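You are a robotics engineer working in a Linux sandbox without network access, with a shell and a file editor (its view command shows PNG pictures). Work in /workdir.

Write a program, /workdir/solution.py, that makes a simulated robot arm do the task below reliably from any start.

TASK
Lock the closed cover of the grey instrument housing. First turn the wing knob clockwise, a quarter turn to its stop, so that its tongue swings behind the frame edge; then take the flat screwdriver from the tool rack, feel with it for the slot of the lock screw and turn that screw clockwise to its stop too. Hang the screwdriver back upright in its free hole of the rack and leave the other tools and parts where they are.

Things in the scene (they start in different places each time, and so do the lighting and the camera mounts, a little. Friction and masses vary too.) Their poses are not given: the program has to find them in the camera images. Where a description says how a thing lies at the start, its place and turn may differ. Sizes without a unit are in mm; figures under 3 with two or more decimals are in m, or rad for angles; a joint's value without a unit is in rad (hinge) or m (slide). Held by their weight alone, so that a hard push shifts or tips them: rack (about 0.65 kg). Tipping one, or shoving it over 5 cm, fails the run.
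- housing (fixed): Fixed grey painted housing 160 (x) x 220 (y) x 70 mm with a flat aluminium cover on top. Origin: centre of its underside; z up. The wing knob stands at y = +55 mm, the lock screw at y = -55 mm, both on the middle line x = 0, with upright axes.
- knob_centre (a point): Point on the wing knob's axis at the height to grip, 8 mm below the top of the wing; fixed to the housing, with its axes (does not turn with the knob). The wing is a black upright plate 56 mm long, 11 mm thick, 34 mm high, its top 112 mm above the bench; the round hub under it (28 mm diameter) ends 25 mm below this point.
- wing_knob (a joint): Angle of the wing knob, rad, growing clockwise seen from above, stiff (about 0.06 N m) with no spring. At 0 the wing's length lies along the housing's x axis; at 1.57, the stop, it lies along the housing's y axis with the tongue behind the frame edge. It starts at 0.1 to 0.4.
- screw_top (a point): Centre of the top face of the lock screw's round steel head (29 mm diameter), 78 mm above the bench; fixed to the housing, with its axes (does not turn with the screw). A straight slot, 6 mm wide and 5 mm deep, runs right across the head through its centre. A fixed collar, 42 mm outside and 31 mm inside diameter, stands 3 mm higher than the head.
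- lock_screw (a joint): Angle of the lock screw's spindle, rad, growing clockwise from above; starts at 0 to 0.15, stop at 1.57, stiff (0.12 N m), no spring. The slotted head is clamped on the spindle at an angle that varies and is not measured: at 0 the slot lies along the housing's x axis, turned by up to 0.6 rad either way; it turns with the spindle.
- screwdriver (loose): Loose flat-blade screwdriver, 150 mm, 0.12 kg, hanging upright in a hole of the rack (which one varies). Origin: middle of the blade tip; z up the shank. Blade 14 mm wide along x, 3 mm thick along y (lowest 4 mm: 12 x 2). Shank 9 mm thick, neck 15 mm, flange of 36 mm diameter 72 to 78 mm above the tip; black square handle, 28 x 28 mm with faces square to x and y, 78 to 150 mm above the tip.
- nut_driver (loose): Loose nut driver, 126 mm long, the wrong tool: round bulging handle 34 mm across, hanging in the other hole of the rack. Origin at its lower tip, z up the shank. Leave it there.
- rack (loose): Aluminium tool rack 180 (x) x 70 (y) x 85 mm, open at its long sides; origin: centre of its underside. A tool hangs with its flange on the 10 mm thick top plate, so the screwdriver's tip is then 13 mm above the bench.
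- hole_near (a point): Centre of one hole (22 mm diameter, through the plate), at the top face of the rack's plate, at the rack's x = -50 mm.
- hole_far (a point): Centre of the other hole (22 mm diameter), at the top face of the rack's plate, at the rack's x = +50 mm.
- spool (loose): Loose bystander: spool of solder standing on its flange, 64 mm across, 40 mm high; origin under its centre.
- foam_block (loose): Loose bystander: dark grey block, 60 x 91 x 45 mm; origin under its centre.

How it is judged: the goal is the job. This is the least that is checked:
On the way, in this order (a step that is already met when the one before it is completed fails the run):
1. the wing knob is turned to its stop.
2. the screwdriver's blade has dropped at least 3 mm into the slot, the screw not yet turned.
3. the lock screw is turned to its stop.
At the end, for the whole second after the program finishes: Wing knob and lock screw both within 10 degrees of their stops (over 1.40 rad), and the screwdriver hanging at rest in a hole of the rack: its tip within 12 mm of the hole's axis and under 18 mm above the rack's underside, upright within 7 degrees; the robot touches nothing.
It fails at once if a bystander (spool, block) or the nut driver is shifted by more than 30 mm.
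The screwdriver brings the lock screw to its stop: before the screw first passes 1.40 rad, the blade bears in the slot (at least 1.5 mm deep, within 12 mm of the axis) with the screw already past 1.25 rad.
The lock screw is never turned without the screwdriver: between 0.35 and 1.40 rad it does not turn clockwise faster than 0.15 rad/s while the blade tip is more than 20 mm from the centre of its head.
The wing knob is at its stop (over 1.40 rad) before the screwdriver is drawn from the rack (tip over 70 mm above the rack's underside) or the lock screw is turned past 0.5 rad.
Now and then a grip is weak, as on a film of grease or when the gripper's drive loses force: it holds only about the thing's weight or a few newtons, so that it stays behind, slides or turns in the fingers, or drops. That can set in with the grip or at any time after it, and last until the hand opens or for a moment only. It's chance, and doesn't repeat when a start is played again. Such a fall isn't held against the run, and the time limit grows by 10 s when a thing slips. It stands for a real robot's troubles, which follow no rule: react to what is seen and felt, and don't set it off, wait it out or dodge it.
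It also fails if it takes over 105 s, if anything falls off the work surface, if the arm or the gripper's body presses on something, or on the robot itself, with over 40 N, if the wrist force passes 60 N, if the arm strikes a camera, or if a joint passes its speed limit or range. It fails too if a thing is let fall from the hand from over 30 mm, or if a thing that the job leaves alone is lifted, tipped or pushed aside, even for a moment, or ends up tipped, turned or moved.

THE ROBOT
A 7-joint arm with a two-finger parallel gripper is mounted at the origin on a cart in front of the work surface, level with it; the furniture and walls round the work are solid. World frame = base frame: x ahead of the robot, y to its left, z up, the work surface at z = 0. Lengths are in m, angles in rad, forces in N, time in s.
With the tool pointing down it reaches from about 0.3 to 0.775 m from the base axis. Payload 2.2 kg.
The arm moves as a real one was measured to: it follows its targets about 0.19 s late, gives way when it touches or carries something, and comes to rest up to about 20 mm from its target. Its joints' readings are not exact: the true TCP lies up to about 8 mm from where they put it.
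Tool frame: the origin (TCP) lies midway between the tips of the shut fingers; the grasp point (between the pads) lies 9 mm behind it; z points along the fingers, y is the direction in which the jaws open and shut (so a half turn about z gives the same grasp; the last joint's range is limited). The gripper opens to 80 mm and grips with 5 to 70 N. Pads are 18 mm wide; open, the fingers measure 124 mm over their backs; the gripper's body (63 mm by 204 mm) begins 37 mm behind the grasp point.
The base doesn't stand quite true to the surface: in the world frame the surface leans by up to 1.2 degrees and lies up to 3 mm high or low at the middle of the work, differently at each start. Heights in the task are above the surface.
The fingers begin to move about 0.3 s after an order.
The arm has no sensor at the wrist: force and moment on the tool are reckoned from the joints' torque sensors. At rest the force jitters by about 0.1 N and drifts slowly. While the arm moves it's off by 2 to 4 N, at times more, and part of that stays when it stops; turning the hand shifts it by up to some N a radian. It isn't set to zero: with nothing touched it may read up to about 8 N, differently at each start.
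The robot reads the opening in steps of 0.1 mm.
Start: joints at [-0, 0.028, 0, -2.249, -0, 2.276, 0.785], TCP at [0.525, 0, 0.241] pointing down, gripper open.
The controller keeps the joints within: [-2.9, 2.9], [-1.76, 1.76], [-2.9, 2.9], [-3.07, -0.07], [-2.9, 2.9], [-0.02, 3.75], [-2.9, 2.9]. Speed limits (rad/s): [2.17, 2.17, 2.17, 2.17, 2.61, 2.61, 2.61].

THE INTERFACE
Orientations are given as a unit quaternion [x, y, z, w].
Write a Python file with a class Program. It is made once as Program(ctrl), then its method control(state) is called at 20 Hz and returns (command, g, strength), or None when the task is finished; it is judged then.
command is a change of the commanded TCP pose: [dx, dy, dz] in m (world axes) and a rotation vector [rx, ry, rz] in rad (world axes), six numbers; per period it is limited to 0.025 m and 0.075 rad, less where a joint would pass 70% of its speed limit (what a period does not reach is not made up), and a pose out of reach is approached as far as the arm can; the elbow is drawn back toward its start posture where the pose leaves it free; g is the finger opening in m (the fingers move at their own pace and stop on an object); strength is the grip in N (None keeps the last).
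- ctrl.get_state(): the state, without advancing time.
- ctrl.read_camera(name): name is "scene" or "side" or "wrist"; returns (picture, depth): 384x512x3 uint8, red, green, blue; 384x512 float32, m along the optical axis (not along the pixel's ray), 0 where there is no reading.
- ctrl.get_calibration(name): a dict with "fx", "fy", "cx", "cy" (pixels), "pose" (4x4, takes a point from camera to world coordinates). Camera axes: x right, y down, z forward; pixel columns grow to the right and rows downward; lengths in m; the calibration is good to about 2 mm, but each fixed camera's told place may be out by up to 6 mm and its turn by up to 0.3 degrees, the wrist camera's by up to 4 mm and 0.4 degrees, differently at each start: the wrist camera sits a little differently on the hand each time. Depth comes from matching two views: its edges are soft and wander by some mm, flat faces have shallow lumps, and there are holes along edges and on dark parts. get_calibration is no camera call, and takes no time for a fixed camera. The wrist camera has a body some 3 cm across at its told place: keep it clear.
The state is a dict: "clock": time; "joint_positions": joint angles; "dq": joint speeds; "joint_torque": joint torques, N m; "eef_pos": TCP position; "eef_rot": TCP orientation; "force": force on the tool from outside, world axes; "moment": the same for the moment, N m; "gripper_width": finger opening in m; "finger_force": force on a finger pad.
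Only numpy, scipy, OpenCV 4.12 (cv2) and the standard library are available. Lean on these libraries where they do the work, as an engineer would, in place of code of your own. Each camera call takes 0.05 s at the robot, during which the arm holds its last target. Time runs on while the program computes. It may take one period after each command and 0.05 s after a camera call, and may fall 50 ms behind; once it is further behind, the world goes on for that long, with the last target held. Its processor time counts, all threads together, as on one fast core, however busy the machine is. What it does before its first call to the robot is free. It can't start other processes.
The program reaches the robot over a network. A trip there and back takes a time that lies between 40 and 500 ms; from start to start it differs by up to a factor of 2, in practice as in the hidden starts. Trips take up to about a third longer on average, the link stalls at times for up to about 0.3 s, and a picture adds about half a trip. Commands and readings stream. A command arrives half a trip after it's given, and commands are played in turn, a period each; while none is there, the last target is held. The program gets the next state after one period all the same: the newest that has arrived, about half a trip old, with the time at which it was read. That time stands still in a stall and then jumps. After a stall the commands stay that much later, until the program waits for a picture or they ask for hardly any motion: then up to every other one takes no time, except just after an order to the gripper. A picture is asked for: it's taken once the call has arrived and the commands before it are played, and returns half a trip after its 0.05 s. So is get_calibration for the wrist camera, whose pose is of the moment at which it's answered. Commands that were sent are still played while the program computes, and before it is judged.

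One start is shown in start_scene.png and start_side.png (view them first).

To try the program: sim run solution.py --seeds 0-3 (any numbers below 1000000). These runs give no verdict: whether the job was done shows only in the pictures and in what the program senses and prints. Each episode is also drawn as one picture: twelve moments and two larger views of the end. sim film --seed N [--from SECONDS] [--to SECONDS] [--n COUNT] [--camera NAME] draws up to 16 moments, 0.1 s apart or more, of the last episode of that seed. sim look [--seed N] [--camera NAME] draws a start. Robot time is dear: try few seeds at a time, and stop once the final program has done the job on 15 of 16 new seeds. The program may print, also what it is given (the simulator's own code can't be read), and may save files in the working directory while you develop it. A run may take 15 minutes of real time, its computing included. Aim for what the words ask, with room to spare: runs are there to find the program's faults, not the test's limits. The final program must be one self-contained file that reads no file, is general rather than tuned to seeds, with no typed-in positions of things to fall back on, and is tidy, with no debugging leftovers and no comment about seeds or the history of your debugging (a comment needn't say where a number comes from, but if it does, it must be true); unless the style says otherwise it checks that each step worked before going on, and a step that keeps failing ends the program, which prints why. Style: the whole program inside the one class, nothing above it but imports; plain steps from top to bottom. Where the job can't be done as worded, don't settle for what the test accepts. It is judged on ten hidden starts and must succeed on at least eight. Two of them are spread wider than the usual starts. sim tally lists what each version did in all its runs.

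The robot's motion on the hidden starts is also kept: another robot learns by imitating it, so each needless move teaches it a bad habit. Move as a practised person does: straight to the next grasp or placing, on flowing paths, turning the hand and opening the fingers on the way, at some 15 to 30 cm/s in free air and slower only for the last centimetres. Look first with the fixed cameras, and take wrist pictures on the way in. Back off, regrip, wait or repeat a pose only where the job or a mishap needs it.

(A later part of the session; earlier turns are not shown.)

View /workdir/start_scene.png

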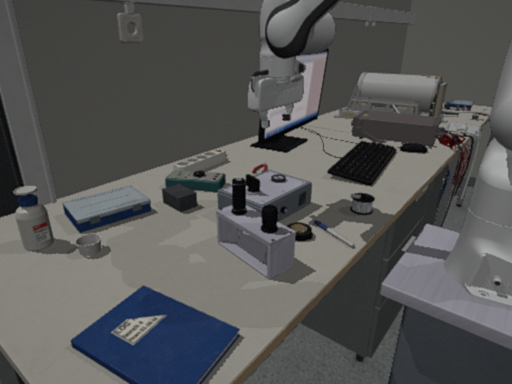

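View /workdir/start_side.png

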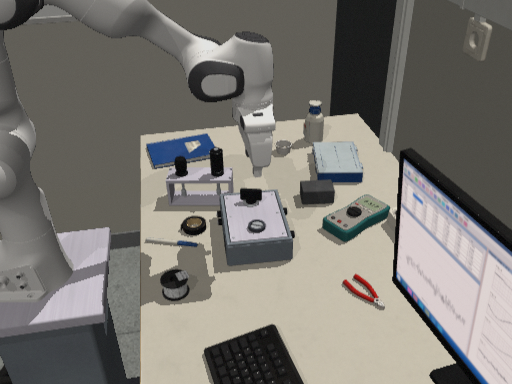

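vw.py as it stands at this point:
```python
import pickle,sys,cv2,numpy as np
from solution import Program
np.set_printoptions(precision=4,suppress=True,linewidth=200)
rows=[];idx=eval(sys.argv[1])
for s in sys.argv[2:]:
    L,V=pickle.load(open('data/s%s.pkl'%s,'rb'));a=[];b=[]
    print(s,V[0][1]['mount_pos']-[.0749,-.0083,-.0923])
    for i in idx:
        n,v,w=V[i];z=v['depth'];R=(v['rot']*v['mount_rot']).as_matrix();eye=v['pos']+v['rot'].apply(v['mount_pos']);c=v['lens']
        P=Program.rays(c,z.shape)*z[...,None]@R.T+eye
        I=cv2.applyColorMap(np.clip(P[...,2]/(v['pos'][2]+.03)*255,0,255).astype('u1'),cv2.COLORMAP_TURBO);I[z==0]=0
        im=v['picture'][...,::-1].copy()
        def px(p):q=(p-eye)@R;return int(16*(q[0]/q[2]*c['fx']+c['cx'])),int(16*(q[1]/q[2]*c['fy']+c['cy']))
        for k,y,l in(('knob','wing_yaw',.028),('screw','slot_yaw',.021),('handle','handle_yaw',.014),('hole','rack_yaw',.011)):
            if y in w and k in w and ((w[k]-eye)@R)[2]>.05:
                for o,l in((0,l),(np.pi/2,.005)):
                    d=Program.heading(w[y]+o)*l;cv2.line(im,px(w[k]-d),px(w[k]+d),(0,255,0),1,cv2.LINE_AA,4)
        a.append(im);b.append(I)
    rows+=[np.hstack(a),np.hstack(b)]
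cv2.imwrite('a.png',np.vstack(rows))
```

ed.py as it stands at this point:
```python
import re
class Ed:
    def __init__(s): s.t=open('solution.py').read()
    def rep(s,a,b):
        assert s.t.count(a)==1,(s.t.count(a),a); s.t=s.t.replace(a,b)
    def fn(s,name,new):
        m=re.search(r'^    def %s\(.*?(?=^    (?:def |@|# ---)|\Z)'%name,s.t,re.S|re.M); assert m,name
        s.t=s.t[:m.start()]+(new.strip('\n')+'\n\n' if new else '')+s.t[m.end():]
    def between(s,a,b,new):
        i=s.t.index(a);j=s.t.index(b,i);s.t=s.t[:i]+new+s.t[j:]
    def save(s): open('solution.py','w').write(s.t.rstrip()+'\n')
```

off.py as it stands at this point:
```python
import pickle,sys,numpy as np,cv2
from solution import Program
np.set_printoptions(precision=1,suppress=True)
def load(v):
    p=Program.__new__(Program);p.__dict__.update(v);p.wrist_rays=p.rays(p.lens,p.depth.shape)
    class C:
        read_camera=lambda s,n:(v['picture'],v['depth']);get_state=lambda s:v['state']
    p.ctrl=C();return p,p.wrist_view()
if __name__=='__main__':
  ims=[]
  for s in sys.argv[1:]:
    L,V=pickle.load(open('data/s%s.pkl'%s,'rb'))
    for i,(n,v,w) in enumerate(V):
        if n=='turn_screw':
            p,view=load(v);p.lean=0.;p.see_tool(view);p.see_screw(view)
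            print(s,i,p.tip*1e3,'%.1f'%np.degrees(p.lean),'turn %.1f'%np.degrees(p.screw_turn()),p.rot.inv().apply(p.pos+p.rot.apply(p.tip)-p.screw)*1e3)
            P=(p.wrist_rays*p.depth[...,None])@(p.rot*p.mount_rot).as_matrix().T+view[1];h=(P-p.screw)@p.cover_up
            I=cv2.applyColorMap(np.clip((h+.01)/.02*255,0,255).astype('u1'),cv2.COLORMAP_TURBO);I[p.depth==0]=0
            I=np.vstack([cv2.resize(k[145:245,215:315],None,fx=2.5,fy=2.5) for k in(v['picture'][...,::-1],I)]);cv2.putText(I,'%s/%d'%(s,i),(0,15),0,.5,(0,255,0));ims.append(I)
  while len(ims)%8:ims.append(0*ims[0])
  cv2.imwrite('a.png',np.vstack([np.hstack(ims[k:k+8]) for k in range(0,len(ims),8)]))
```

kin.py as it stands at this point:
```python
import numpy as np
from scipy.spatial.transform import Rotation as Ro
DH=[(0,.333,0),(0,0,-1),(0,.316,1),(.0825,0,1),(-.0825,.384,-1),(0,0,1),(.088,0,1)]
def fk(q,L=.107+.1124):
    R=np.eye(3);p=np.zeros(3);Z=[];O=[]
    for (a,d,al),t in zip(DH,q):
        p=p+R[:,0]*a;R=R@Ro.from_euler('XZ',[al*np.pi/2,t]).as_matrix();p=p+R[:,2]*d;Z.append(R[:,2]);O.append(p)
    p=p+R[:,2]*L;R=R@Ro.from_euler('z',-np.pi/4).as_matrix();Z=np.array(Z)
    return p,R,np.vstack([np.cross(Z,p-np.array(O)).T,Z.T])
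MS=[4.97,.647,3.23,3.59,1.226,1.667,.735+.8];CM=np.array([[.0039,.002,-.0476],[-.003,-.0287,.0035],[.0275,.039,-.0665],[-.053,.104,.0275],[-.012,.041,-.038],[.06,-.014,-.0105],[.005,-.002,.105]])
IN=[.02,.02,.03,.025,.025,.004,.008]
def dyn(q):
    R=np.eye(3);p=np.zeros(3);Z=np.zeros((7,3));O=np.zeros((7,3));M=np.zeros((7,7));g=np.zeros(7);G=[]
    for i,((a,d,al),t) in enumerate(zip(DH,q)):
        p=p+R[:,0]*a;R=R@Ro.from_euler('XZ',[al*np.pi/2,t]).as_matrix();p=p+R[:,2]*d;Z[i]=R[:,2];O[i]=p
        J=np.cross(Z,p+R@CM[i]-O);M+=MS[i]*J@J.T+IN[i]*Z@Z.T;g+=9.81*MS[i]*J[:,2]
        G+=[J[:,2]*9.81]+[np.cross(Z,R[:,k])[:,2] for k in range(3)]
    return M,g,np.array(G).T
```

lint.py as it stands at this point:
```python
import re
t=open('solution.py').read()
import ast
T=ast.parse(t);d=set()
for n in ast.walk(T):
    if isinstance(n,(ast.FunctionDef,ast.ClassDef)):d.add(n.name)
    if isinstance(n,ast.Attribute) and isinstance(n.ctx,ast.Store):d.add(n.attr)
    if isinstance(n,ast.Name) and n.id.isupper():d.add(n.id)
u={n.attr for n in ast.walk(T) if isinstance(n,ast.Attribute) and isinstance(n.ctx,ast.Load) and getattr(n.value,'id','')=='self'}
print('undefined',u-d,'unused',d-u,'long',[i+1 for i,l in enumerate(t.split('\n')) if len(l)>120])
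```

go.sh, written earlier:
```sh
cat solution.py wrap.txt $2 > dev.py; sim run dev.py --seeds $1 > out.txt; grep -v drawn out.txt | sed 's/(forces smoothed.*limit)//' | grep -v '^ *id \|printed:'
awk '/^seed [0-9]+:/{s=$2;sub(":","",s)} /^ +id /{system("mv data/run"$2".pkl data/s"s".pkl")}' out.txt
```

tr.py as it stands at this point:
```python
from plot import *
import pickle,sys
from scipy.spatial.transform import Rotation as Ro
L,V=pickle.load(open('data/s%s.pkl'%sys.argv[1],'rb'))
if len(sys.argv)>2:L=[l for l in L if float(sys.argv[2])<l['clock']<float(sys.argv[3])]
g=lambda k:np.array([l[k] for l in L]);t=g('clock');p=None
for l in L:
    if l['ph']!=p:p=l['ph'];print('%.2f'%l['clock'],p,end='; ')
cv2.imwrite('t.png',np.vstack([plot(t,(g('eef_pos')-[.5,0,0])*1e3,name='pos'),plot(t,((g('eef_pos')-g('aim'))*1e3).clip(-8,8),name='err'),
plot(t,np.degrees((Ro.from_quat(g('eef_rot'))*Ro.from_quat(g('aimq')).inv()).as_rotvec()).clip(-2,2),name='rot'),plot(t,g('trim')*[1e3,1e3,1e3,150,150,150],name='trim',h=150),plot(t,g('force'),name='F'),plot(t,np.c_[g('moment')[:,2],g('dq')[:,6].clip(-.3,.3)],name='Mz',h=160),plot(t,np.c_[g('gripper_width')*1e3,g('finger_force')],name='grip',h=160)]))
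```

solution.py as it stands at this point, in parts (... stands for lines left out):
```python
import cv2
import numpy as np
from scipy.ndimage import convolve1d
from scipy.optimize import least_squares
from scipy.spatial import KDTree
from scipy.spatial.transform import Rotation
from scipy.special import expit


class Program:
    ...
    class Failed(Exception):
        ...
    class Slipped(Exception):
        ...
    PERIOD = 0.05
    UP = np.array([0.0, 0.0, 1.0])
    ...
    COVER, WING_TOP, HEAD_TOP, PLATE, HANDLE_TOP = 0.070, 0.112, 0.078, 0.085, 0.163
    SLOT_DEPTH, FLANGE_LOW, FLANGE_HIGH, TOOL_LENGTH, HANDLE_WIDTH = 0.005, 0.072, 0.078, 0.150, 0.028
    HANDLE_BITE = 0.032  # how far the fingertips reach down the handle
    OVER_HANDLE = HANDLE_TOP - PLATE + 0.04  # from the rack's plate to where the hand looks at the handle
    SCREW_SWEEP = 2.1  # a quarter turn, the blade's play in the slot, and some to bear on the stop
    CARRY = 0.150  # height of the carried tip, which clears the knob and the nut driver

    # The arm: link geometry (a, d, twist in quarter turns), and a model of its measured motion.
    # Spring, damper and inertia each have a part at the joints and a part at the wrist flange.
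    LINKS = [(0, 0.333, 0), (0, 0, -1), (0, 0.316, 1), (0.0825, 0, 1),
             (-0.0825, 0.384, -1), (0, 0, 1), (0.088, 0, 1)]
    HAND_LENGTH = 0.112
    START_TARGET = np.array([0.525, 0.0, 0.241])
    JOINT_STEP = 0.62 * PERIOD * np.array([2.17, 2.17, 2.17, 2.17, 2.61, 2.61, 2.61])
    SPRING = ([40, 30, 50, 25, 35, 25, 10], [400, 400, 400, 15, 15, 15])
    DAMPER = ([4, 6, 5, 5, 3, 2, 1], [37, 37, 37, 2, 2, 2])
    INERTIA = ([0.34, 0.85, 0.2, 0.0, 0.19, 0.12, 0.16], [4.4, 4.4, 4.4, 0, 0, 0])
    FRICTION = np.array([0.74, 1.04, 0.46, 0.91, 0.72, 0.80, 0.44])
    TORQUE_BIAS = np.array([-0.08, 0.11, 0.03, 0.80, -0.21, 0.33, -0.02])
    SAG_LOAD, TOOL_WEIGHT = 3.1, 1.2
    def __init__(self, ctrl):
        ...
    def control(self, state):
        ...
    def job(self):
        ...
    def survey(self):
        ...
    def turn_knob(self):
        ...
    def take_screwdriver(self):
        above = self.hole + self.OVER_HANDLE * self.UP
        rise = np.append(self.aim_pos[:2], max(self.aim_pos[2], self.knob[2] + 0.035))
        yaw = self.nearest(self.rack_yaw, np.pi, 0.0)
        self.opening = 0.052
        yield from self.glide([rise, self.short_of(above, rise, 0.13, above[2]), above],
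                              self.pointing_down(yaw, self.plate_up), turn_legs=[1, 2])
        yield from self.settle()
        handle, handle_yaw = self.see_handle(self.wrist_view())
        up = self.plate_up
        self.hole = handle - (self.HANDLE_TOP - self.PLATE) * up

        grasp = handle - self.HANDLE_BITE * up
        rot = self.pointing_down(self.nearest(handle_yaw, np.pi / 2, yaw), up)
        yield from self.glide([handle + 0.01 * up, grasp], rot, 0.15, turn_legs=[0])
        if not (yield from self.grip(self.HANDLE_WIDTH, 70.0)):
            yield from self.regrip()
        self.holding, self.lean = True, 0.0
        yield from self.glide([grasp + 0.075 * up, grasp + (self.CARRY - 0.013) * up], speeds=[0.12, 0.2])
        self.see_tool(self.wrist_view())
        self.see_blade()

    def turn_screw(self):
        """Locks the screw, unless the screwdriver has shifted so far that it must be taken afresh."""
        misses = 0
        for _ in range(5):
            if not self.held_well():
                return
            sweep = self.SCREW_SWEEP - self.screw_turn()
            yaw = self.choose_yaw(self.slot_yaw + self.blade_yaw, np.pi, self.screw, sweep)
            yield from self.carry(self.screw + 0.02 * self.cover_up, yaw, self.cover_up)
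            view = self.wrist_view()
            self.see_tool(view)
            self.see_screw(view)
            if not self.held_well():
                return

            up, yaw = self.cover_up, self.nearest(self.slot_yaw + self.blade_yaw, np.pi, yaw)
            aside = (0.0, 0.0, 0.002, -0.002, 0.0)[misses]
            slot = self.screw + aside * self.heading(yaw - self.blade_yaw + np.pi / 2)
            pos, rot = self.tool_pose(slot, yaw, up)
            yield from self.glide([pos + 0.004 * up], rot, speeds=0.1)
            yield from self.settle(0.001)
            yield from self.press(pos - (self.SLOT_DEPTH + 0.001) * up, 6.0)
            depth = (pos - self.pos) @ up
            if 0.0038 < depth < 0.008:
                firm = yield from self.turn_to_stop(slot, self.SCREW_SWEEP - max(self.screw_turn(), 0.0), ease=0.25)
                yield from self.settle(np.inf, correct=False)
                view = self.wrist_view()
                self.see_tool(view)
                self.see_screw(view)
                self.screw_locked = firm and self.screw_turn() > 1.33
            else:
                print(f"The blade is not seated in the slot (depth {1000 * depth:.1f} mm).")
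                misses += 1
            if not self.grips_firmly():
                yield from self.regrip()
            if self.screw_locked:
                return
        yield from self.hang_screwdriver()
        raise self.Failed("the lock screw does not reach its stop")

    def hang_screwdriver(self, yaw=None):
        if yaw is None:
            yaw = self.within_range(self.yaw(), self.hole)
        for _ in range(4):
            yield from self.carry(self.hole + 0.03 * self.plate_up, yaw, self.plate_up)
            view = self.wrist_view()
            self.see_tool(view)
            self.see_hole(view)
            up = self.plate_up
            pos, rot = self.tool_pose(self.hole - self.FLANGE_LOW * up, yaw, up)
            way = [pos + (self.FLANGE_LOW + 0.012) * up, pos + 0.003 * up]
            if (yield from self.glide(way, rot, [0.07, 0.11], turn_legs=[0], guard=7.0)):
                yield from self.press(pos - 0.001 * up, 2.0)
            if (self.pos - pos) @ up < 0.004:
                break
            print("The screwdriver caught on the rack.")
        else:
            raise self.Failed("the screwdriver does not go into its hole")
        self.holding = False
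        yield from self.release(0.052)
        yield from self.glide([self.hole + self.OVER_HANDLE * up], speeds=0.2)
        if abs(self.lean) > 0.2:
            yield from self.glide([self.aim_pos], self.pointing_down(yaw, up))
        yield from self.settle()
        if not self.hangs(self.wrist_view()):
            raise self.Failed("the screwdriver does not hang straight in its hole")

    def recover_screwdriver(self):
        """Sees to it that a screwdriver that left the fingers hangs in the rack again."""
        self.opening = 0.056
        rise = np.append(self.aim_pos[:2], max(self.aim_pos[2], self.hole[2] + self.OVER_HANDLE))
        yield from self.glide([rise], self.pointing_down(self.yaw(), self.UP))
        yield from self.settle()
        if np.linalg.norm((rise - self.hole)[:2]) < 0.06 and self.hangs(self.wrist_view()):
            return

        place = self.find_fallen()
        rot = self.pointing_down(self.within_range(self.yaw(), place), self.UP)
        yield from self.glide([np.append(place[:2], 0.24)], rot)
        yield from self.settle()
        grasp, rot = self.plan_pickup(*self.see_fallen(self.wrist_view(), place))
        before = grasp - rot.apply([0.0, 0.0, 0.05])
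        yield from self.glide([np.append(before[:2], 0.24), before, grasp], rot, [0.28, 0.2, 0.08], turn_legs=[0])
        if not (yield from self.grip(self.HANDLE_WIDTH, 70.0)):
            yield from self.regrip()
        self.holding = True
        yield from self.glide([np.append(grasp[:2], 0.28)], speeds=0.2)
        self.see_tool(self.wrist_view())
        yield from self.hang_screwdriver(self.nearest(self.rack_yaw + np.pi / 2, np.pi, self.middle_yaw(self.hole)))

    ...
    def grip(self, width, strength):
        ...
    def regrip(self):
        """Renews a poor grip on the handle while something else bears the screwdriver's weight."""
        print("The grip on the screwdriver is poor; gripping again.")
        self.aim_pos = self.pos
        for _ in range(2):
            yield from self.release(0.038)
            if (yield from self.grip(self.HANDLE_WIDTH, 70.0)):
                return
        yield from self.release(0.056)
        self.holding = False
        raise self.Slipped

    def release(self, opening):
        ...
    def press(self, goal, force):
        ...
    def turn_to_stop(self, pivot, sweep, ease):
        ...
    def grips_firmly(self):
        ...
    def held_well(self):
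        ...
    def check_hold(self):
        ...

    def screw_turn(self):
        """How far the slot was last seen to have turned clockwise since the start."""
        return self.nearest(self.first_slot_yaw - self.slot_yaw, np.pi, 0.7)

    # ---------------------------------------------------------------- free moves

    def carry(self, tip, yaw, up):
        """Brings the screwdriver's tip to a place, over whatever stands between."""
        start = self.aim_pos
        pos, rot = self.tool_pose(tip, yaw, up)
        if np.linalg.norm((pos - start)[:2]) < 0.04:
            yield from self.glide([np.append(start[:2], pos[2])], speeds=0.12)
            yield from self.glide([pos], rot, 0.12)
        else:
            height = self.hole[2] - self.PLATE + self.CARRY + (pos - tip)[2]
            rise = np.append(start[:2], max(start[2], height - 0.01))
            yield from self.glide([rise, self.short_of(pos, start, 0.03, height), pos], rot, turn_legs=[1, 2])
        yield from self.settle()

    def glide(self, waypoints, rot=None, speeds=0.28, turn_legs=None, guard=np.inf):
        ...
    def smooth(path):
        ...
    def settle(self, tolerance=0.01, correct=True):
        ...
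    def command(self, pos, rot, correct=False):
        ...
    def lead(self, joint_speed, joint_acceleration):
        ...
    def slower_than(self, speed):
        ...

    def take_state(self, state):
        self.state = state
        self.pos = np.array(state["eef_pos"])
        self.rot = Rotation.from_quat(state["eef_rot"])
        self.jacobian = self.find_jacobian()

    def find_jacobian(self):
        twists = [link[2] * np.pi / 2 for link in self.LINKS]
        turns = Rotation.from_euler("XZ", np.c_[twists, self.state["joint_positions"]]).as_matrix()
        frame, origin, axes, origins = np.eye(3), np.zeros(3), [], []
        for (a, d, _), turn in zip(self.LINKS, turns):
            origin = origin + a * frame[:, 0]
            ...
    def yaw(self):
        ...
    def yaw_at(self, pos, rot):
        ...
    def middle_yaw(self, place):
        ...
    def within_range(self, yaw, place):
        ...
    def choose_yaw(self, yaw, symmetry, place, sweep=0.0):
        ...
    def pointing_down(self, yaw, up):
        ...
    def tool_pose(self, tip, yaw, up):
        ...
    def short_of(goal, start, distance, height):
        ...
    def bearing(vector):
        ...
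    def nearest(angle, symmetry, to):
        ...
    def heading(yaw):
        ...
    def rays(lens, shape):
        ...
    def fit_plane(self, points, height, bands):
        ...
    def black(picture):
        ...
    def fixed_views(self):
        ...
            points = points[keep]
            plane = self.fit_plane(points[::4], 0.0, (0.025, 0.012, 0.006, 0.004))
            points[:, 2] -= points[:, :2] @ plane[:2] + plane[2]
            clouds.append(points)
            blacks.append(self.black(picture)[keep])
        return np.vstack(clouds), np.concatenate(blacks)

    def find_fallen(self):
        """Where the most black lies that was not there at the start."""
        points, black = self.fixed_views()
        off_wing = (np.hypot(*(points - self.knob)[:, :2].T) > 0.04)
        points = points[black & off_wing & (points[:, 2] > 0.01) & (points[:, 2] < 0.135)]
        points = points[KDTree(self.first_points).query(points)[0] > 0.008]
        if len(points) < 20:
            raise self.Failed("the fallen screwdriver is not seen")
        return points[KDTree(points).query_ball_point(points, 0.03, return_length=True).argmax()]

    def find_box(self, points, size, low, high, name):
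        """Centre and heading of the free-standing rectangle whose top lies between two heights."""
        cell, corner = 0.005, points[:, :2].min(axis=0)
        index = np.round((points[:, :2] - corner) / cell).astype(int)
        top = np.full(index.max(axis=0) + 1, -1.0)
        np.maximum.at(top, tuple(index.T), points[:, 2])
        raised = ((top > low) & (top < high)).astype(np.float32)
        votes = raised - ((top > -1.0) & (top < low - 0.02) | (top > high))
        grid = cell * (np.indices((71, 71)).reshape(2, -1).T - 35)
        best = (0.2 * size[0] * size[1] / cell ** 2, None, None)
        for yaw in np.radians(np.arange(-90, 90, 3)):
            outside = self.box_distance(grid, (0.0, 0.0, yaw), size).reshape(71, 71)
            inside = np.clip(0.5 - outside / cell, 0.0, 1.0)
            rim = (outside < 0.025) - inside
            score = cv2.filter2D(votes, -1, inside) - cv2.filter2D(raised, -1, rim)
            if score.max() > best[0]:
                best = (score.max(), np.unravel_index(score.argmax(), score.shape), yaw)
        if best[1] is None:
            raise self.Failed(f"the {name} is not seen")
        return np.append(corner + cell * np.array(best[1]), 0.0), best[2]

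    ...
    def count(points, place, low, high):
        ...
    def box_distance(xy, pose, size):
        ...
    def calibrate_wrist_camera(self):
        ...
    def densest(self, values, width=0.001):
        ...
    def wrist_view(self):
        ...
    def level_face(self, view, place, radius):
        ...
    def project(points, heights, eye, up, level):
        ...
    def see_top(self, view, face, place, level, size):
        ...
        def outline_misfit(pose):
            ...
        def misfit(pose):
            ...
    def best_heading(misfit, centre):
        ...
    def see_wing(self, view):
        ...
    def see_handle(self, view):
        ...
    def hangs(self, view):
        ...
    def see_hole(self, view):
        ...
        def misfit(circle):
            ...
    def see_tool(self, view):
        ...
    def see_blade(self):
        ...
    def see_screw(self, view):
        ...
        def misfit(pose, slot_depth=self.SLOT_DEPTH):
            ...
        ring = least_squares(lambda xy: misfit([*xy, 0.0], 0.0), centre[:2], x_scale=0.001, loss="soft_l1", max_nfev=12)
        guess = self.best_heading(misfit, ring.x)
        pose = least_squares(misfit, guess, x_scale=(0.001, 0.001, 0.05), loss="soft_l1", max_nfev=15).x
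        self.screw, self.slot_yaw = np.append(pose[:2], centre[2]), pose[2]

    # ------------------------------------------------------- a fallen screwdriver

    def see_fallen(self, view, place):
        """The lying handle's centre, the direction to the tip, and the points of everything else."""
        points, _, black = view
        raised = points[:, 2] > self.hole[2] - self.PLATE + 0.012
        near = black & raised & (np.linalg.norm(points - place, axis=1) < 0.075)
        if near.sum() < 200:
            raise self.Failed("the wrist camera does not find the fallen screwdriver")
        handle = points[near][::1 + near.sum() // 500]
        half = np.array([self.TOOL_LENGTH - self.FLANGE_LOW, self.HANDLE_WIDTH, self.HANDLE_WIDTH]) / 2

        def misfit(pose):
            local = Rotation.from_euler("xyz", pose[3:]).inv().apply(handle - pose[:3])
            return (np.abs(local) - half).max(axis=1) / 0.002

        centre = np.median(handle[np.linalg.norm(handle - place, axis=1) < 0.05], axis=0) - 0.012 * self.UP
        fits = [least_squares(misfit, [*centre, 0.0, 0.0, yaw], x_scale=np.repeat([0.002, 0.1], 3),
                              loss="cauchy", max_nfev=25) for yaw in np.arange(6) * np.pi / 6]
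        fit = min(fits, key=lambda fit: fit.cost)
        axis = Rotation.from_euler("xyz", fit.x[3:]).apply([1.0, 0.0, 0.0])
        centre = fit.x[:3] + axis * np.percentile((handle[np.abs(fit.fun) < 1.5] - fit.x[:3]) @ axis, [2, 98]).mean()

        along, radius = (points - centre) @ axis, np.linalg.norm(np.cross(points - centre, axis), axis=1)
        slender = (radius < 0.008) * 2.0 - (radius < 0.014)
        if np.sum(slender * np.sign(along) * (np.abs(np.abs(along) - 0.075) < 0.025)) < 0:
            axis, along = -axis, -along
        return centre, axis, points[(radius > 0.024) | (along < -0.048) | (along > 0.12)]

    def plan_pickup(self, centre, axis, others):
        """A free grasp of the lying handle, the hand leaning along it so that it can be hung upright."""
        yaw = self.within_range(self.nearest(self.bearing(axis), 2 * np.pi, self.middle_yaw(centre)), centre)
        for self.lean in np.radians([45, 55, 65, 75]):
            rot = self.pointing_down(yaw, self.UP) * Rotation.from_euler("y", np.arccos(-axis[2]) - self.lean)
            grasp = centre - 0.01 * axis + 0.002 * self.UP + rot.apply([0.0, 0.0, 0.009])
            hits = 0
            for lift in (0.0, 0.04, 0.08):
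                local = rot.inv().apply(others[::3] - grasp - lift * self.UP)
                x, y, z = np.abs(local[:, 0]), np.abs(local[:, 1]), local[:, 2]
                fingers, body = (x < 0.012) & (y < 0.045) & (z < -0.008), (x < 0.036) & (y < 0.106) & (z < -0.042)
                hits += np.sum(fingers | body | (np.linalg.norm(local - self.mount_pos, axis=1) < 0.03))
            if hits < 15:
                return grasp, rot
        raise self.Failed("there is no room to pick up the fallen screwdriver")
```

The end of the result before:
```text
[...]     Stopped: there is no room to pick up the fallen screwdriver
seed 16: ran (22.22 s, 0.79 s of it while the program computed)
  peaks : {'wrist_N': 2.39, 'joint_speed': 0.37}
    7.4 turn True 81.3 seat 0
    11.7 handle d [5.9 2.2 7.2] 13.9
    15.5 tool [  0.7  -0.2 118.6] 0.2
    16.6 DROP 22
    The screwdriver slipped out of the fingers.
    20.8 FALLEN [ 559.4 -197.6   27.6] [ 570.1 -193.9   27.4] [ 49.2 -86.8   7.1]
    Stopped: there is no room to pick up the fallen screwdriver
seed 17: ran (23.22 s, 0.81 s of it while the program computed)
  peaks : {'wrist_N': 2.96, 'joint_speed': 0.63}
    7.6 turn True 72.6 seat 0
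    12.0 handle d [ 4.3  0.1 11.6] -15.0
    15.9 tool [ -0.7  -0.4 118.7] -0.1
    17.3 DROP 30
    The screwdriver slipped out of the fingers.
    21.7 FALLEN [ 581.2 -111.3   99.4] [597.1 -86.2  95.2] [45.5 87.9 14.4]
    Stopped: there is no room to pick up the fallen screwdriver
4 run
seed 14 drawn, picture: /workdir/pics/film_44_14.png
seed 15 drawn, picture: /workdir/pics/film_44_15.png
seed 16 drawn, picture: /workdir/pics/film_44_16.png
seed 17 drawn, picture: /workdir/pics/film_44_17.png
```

```bash
cd /workdir; for s in 14 15 16 17; do python3 vw.py -1, $s; cp a.png a$s.png; done; python3 -c "
import cv2,numpy as np
cv2.imwrite('a.png',np.hstack([cv2.imread('a%d.png'%s) for s in (14,15,16,17)]))"; rm a1?.png
```

View /workdir/a.png

View /workdir/pics/film_44_14.png

```text
14 [ 0.0017 -0.0007 -0.0003]
15 [-0.0012  0.0039  0.0015]
16 [0.0014 0.0012 0.0017]
17 [-0.0029  0.0012  0.0017]
```

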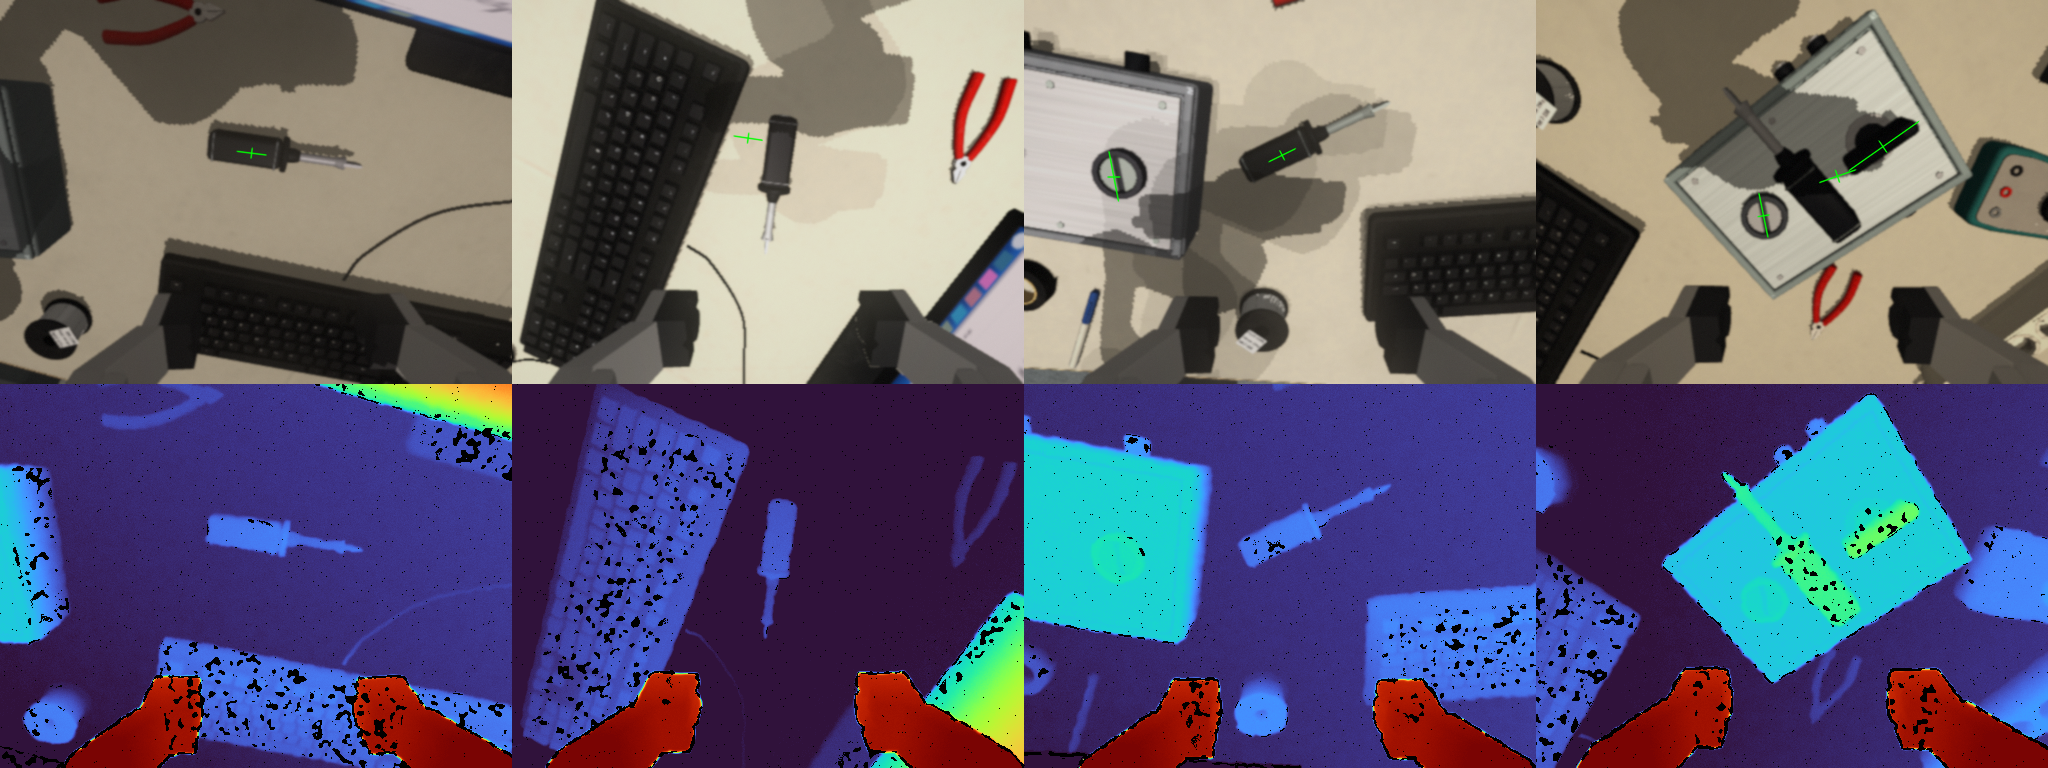

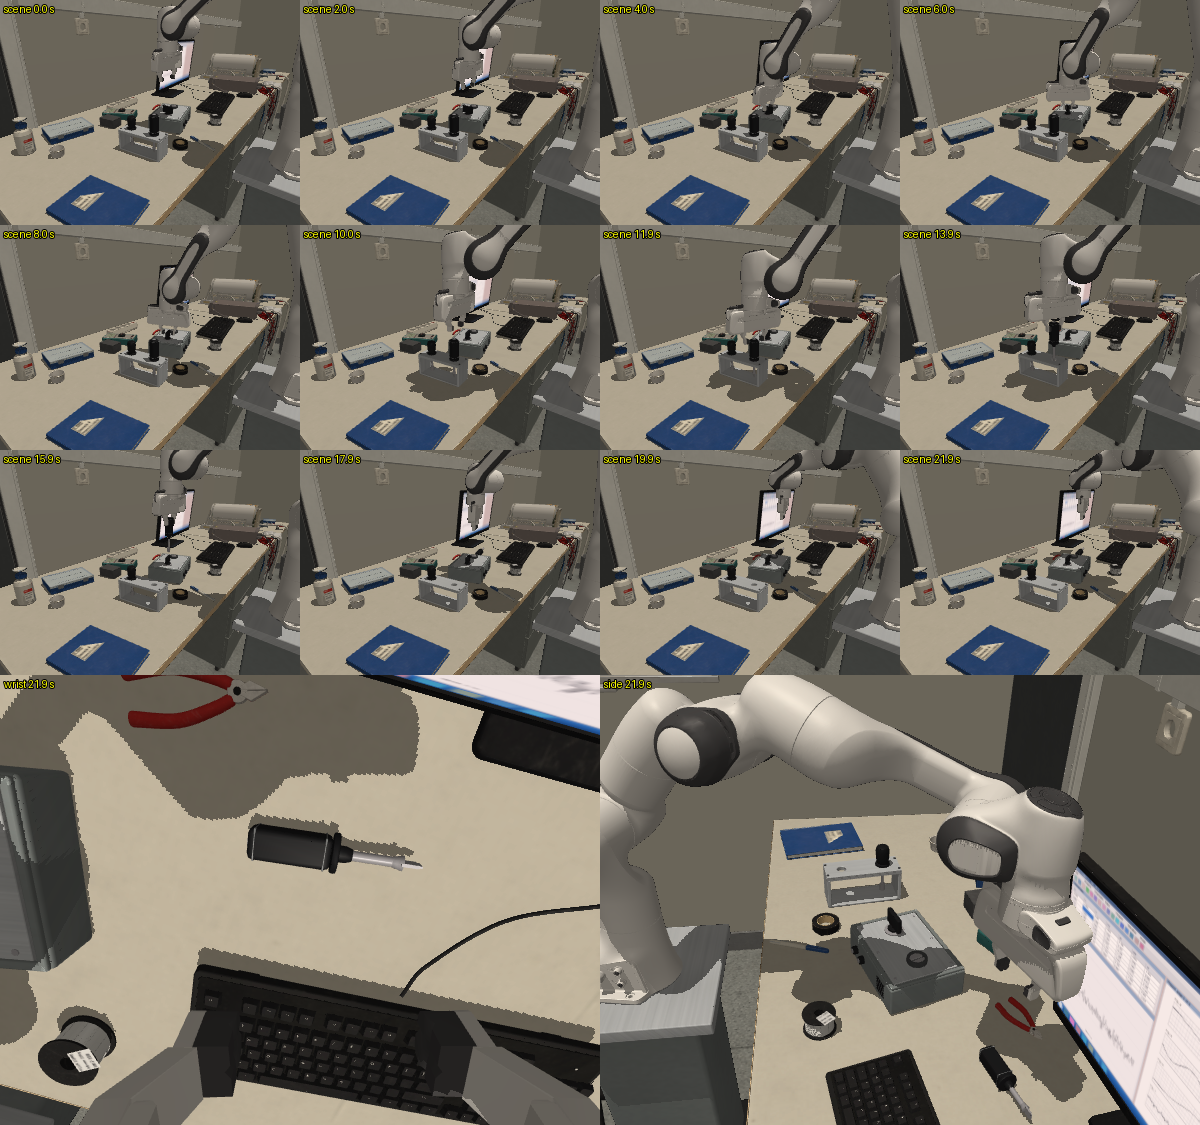

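```bash
cd /workdir; cat > e7.py <<'E'
from ed import Ed
e=Ed()
e.rep("from scipy.ndimage","from scipy.cluster.hierarchy import fclusterdata\nfrom scipy.ndimage")
e.rep("points, _, black = view","points, eye, black = view")
e.rep('''        handle = points[near][::1 + near.sum() // 500]
''','''        handle = points[near][::1 + near.sum() // 1200]
        blobs = fclusterdata(handle, 0.005, criterion="distance")
        handle = handle[blobs == np.bincount(blobs, np.linalg.norm(handle - place, axis=1) < 0.03).argmax()]
''')
e.rep("np.median(handle[np.linalg.norm(handle - place, axis=1) < 0.05], axis=0)","np.median(handle, axis=0)")
e.rep('''        return centre, axis, points[(radius > 0.024) | (along < -0.048) | (along > 0.12)]
''','''        tool = (radius < 0.024) & (along > -0.048) & (along < 0.12)
        return centre, axis, points[~tool & (np.linalg.norm(points - eye, axis=1) > 0.17)]
''')
e.rep('''        yield from self.glide([np.append(place[:2], 0.24)], rot)
''','''        yield from self.glide([self.look_out(place)], rot)
''')
e.rep('''    def see_fallen(''','''    def look_out(self, place):
        """A point high over a place, or a little short of it where something tall stands near."""
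        tall = self.first_points[self.first_points[:, 2] > 0.18, :2]
        for short in (0.0, 0.03, 0.06, 0.09):
            point = self.short_of(place, self.pos, short, 0.24)
            if np.hypot(*point[:2]) < 0.76 and np.sum(np.linalg.norm(tall - point[:2], axis=1) < 0.14) < 15:
                return point
        raise self.Failed("the screwdriver has fallen out of reach")

    def see_fallen(''')
e.rep("        return self.lean" if False else "            if hits < 15:","            if hits < 20:")
i=e.t.index("    def find_fallen");j=e.t.index("    def find_box");f=e.t[i:j];e.t=e.t[:i]+e.t[j:]
e.rep("    def look_out(",f+"    def look_out(")
e.rep("off_wing = (np.hypot(*(points - self.knob)[:, :2].T) > 0.04)","off_wing = np.hypot(*(points - self.knob)[:, :2].T) > 0.03")
e.save()
E
python3 e7.py; cat > of2.py <<'E'
from off import *
import time
for s,pl in((14,[646.4,-354.5,29.5]),(15,[575.3,-360.1,28.6]),(16,[559.4,-197.6,27.6]),(17,[581.2,-111.3,99.4])):
    L,V=pickle.load(open('data/s%s.pkl'%s,'rb'));p,view=load(V[-1][1]);t=time.time()
    r=p.see_fallen(view,np.array(pl)/1e3);print(s,r[0]*1e3,r[1]*100,time.time()-t)
    try:p.plan_pickup(*r);print(np.degrees(p.lean))
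    except Exception as e:print(e)
E
python3 of2.py
```

```text
14 [ 653.7 -338.6   26.1] [ 23.5 -97.    6.8] 0.08410525321960449
45.0
15 [ 575.5 -344.    12. ] [ 40.  -91.5   6.2] 0.07595181465148926
75.0
16 [ 570.3 -194.2   27.5] [ 49.1 -86.8   7.2] 0.08951354026794434
there is no room to pick up the fallen screwdriver
17 [ 600.5 -111.1   90.9] [-98.8  14.7   3.9] 0.07716608047485352
there is no room to pick up the fallen screwdriver
```

```bash
cd /workdir; cat > ik.py <<'E'
from kin import *
np.set_printoptions(precision=2,suppress=True,linewidth=200)
def go(p1,yaw,lean):
    q=np.array([0,.028,0,-2.249,0,2.276,.785]);p0=fk(q)[0]
    for s in np.minimum(np.linspace(0,2,90),1):
        R=(Ro.from_euler('xz',[np.pi,s*yaw])*Ro.from_euler('y',-s*lean)).as_matrix();p=p0+s*(p1-p0)
        a,B,J=fk(q);Ji=J.T@np.linalg.inv(J@J.T+1e-4*np.eye(6));e=np.r_[p-a,Ro.from_matrix(R@B.T).as_rotvec()]
        q=q+Ji@e-.03*(np.eye(7)-Ji@J)[:,2]*q[2]
    return q,round(np.linalg.norm(e),3)
for p in([.55,.36,.13],[.42,.28,.13]):
  for yaw in(1.57,-1.57):
    for l in(45,65,85):print(p,yaw,l,*go(np.array(p),yaw,np.radians(l)))
for yaw in(-2.2,-1.3,-.3,.8,1.8,2.9):print(yaw,*go(np.array([.6,-.25,.015]),yaw,-np.radians(48)))
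E
python3 ik.py
```

```text
[0.55, 0.36, 0.13] 1.57 45 [ 0.72  0.95  0.06 -1.13 -0.59  1.48  0.12] 0.0
[0.55, 0.36, 0.13] 1.57 65 [ 0.94  1.47 -0.46 -0.39 -0.39  1.04 -0.16] 0.004
[0.55, 0.36, 0.13] 1.57 85 [ 0.94  1.71 -0.89 -0.1  -0.24  0.78 -0.39] 0.236
[0.55, 0.36, 0.13] -1.57 45 [ 0.34  0.52  0.14 -1.96  1.21  2.47  1.81] 0.0
[0.55, 0.36, 0.13] -1.57 65 [ 0.23  0.59  0.15 -1.95  1.54  2.2   1.47] 0.0
[0.55, 0.36, 0.13] -1.57 85 [ 0.13  0.72  0.18 -1.92  1.7   1.87  1.28] 0.0
[0.42, 0.28, 0.13] 1.57 45 [ 0.68  0.49  0.12 -1.93 -0.58  1.75  0.32] 0.0
[0.42, 0.28, 0.13] 1.57 65 [ 0.78  0.7   0.1  -1.7  -0.68  1.39  0.36] 0.0
[0.42, 0.28, 0.13] 1.57 85 [ 0.86  0.93  0.07 -1.47 -0.79  1.06  0.33] 0.0
[0.42, 0.28, 0.13] -1.57 45 [ 0.33  0.19  0.11 -2.45  1.44  2.46  1.53] 0.0
[0.42, 0.28, 0.13] -1.57 65 [ 0.19  0.29  0.1  -2.44  1.64  2.11  1.24] 0.0
[0.42, 0.28, 0.13] -1.57 85 [ 0.06  0.47  0.11 -2.39  1.69  1.75  1.06] 0.0
-2.2 [-0.01  1.02 -0.24 -1.4  -0.57  1.93  3.14] 0.0
-1.3 [ 0.59  1.13 -0.92 -2.01 -0.32  3.06  2.54] 0.0
-0.3 [-0.59  0.9   0.17 -2.12 -0.07  3.84  0.61] 0.0
0.8 [-0.73  0.82  0.2  -1.79  1.14  2.38 -1.57] 0.0
1.8 [-0.61  1.21  0.07 -0.97  0.48  1.53 -1.73] 0.0
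2.9 [-0.39  2.17 -0.08  0.84 -0.02  0.5  -2.52] 0.042
```

```bash
cd /workdir; cat > e8.py <<'E'
from ed import Ed
e=Ed()
e.rep("self.jacobian = self.find_jacobian()",'_, _, self.jacobian = self.kinematics(state["joint_positions"])')
e.fn('find_jacobian','''
    def kinematics(self, joints):
        """The hand's position, orientation and Jacobian."""
        twists = [link[2] * np.pi / 2 for link in self.LINKS]
        turns = Rotation.from_euler("XZ", np.c_[twists, joints]).as_matrix()
        frame, origin, axes, origins = np.eye(3), np.zeros(3), [], []
        for (a, d, _), turn in zip(self.LINKS, turns):
            origin = origin + a * frame[:, 0]
            frame = frame @ turn
            origin = origin + d * frame[:, 2]
            axes.append(frame[:, 2])
            origins.append(origin)
        pos = origin + (self.LAST_LINK + self.HAND_LENGTH) * frame[:, 2]
        rot = Rotation.from_matrix(frame) * Rotation.from_euler("z", -np.pi / 4)
        return pos, rot, np.hstack([np.cross(axes, pos - origins), axes]).T
''')
e.rep("    HAND_LENGTH = 0.112\n","    LAST_LINK, HAND_LENGTH = 0.107, 0.112\n    JOINT_LOW = np.array([-2.9, -1.76, -2.9, -3.07, -2.9, -0.02, -2.9])\n    JOINT_HIGH = np.array([2.9, 1.76, 2.9, -0.07, 2.9, 3.75, 2.9])\n")
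e.fn('plan_pickup','''
    def plan_pickup(self, centre, axis, others, hang_yaw):
        """A free grasp of the lying handle, the hand leaning along it so that it can be hung upright."""
        yaw = self.nearest(self.bearing(axis), 2 * np.pi, self.middle_yaw(centre))
        off_rack = self.first_points[np.hypot(*(self.first_points - self.hole)[:, :2].T) > 0.05]
        for lean, shift in zip(np.radians([45, 55, 65, 75, 85]), (-0.01, -0.008, 0.0, 0.01, 0.014)):
            self.lean = lean
            self.tip = (0.111 - shift) * np.array([np.sin(lean), 0.0, np.cos(lean)]) - 0.009 * self.UP
            rot = self.pointing_down(self.within_range(yaw, centre), self.UP)
            rot = rot * Rotation.from_euler("y", np.arccos(-axis[2]) - lean)
            grasp = centre + shift * axis + 0.002 * self.UP + rot.apply([0.0, 0.0, 0.009])
            hanging = self.tool_pose(self.hole - self.FLANGE_LOW * self.UP, hang_yaw, self.UP)
            if (all(self.has_room(others, grasp + lift * self.UP, rot) for lift in (0.0, 0.04, 0.08))
                    and self.has_room(off_rack, *hanging) and self.reaches(grasp, rot)):
                return grasp, rot
        raise self.Failed("there is no room to pick up the fallen screwdriver")

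    def has_room(self, points, pos, rot):
        """Whether fingers, gripper body, wrist and camera stay clear of the points."""
        local = rot.inv().apply(points[::3] - pos)
        x, y, z = np.abs(local[:, 0]), np.abs(local[:, 1]), local[:, 2]
        fingers = (x < 0.012) & (y < 0.04) & (z < -0.008)
        body = (x < 0.034) & (y < 0.105) & (z < -0.044)
        wrist = (np.hypot(x, y) < 0.055) & (z < -0.11)
        camera = np.linalg.norm(local - self.mount_pos, axis=1) < 0.03
        return np.sum((fingers | body | wrist | camera) & (z > -0.3)) < 20

    def reaches(self, pos, rot):
        """Whether the arm gets to a pose with its joints in range and its elbow still bent."""
        joints = np.array(self.state["joint_positions"])
        joints[6] -= self.yaw_at(pos, rot) - self.yaw()
        for _ in range(40):
            now_pos, now_rot, jacobian = self.kinematics(joints)
            error = np.append(pos - now_pos, (rot * now_rot.inv()).as_rotvec())
            step = np.linalg.pinv(jacobian) @ error
            joints += step / max(1.0, np.abs(step).max() / 0.1)
        in_range = np.all((joints > self.JOINT_LOW + 0.08) & (joints < self.JOINT_HIGH - 0.08))
        return in_range and joints[3] < -0.8 and np.linalg.norm(error) < 0.001
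''')
e.between("        grasp, rot = self.plan_pickup","        if not (yield","""        hang_yaw = self.nearest(self.rack_yaw + np.pi / 2, np.pi, self.bearing(-self.hole))
        grasp, rot = self.plan_pickup(*self.see_fallen(self.wrist_view(), place), hang_yaw)
        way = [np.append(grasp[:2], 0.19), grasp + 0.03 * self.UP, grasp]
        yield from self.glide(way, rot, [0.28, 0.2, 0.06], turn_legs=[0])
        yield from self.settle(0.003)
""")
e.rep("self.hang_screwdriver(self.nearest(self.rack_yaw + np.pi / 2, np.pi, self.middle_yaw(self.hole)))","self.hang_screwdriver(hang_yaw)")
e.rep('''            yield from self.carry(self.hole + 0.03 * self.plate_up, yaw, self.plate_up)
''','''            pos, rot = self.tool_pose(self.hole + 0.03 * self.plate_up, yaw, self.plate_up)
            if self.lean > 0.6:  # the camera sees the hole only from a less leaning hand, and past the shank
                pos, rot = pos + rot.apply([0.0, 0.03, 0.0]), rot * Rotation.from_euler("y", self.lean - 0.6)
            yield from self.carry(pos, rot)
''')
e.rep("self.carry(self.screw + 0.02 * self.cover_up, yaw, self.cover_up)","self.carry(*self.tool_pose(self.screw + 0.02 * self.cover_up, yaw, self.cover_up))")
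e.rep('''            way = [pos + (self.FLANGE_LOW + 0.012) * up, pos''','''            if self.lean > 0.6:
                yield from self.glide([pos + (self.FLANGE_LOW + 0.03) * up], rot)
            way = [pos + (self.FLANGE_LOW + 0.012) * up, pos''')
e.rep("def carry(self, tip, yaw, up)","def carry(self, pos, rot)")
e.rep("Brings the screwdriver's tip to a place, over whatever stands between.","Brings the hand to a pose, with the screwdriver passing over whatever stands between.")
e.rep("        pos, rot = self.tool_pose(tip, yaw, up)\n        if np","        if np")
e.rep("self.CARRY + (pos - tip)[2]","self.CARRY + np.linalg.norm(self.tip)")
e.rep("self.glide([self.aim_pos], self.pointing_down(yaw, up))","self.glide([self.aim_pos], self.pointing_down(self.nearest(self.rack_yaw, np.pi, 0.0), up))")
e.rep("        self.opening = 0.056\n","        self.opening = 0.048\n")
e.rep("release(0.056)","release(0.048)")
e.save()
E
python3 e8.py; python3 lint.py; sed -i 's/plan_pickup(\*r)/plan_pickup(*r,p.nearest(p.rack_yaw+np.pi\/2,np.pi,p.bearing(-p.hole)))/' of2.py; python3 of2.py;  bash go.sh 14-17 x.txt | grep -v 'screw d.*turned 0.0\|wing d'; grep drawn out.txt
```

```text
undefined set() unused {'__init__', 'control', 'Program', 'outline_misfit', 'misfit'} long []
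14 [ 653.7 -338.6   26.1] [ 23.5 -97.    6.8] 0.08014678955078125
45.0
15 [ 575.5 -344.    12. ] [ 40.  -91.5   6.2] 0.06734514236450195
65.0
16 [ 570.3 -194.2   27.5] [ 49.1 -86.8   7.2] 0.08763766288757324
there is no room to pick up the fallen screwdriver
17 [ 600.5 -111.1   90.9] [-98.8  14.7   3.9] 0.07184219360351562
55.0
seed 14: ran (19.74 s, 0.68 s of it while the program computed)
  peaks : {'wrist_N': 2.2, 'joint_speed': 0.44}
    7.1 turn True 74.1 seat 0
    10.8 handle d [ 5.6 -3.2  2.7] -30.2
    14.7 tool [  0.4  -0.5 118.6] 0.3
    15.8 DROP 22
    The screwdriver slipped out of the fingers.
    Stopped: the screwdriver has fallen out of reach
seed 15: ran (53.9 s, 0.75 s of it while the program computed)
  peaks : {'wrist_N': 19.67, 'joint_speed': 0.7}
    7.7 turn True 80.9 seat 0
    12.1 handle d [11.4  8.7  3.7] 22.0
    15.9 tool [  0.2   0.5 118.2] 0.0
    17.4 DROP 30
    The screwdriver slipped out of the fingers.
    22.3 FALLEN [ 557.9 -359.9   25.4] [ 561.4 -342.1   11.6] [ 47.8 -87.6   6. ]
    22.3 LEAN 65.0
    30.5 tool [123.   -1.   53.6] 64.0
    34.0 tool [124.   -1.   53.3] 64.2
    34.0 hole d [ 0.7 -4.7  0.6]
    The screwdriver caught on the rack.
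    39.6 tool [123.5  -1.   53.2] 64.1
    39.6 hole d [-1.6  1.6 -1. ]
    The screwdriver caught on the rack.
    44.7 tool [123.4  -1.   53.1] 64.1
    44.7 hole d [4.4 2.4 0.7]
    The screwdriver caught on the rack.
    50.2 tool [123.5  -1.   53.2] 64.1
    50.2 hole d [-0.2 -2.9 -1.1]
    The screwdriver caught on the rack.
    Stopped: the screwdriver does not go into its hole
seed 16: ran (64.22 s, 0.91 s of it while the program computed)
  peaks : {'wrist_N': 9.4, 'joint_speed': 0.71}
    7.5 turn True 81.3 seat 0
    11.7 handle d [5.8 2.3 7.2] 15.0
    15.5 tool [  0.8   0.  118.7] 0.2
    16.5 DROP 22
    The screwdriver slipped out of the fingers.
    21.1 FALLEN [ 557.3 -311.8   30.7] [ 564.  -298.3   28.3] [ 14.8 -98.7   7. ]
    21.1 LEAN 55.0
    28.6 tool [108.8   1.   75.7] 54.1
    31.8 tool [109.1   1.   75.8] 54.1
    31.8 hole d [ 0.7 -4.8  0.1]
    39.8 handle d [-0.5  6.6 -0. ] -11.5
    41.0 handle d [-0.5  6.4 -0.2] -12.8
    44.6 tool [  2.1   0.3 120.2] 0.9
    48.3 tool [  2.1   0.3 120.5] 0.9
    48.3 screw d [ 1.5 -1.3  0.3] turned -0.1
    54.9 turn True 112.2 seat [0.9 0.3 6.5]
    55.6 tool [  2.8   0.6 120.5] 1.2
    55.6 screw d [-0.2  0.3 -0.2] turned 90.7
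    58.2 tool [  2.5   0.4 120.2] 1.1
    58.2 hole d [ 1.6 -3.1  0.7]
    62.8 handle d [-2.4  0.4 -0.7] 9.1
    Done: the knob and the screw are at their stops, the screwdriver hangs in the rack.
seed 17: ran (73.78 s, 0.9 s of it while the program computed)
  peaks : {'wrist_N': 22.88, 'joint_speed': 0.7}
    7.6 turn True 72.7 seat 0
    12.0 handle d [ 4.3  0.1 11.6] -15.6
    15.9 tool [ -0.6  -0.3 118.7] -0.1
    17.3 DROP 30
    The screwdriver slipped out of the fingers.
    21.7 FALLEN [ 582.8 -103.9   99.3] [ 599.  -101.    90.9] [-97.2 -23.1   3.2]
    21.7 LEAN 45.0
    The grip on the screwdriver is poor; gripping again.
    The screwdriver slipped out of the fingers.
    37.8 FALLEN [ 576.7 -111.4   93.8] [ 593.1 -106.9   90.8] [-96.   27.5   4.5]
    37.8 LEAN 45.0
    44.4 tool [76.6 -1.  87.4] 44.9
    50.3 tool [77.3 -1.  86.6] 45.4
    50.3 hole d [-0.9 -4.4 -0.3]
    The screwdriver caught on the rack.
    56.5 tool [76.8 -1.  86.5] 45.3
    56.5 hole d [ 1.  -0.7 -0.3]
    The screwdriver caught on the rack.
    62.9 tool [76.9 -1.  86.7] 45.2
    62.9 hole d [ 0.1 -0.6 -0.7]
    The screwdriver caught on the rack.
    69.2 tool [77.3 -1.  86.7] 45.3
    69.2 hole d [0.4 0.3 0.3]
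    The screwdriver caught on the rack.
    Stopped: the screwdriver does not go into its hole
4 run
seed 14 drawn, picture: /workdir/pics/film_48_14.png
seed 15 drawn, picture: /workdir/pics/film_48_15.png
seed 16 drawn, picture: /workdir/pics/film_48_16.png
seed 17 drawn, picture: /workdir/pics/film_48_17.png
```

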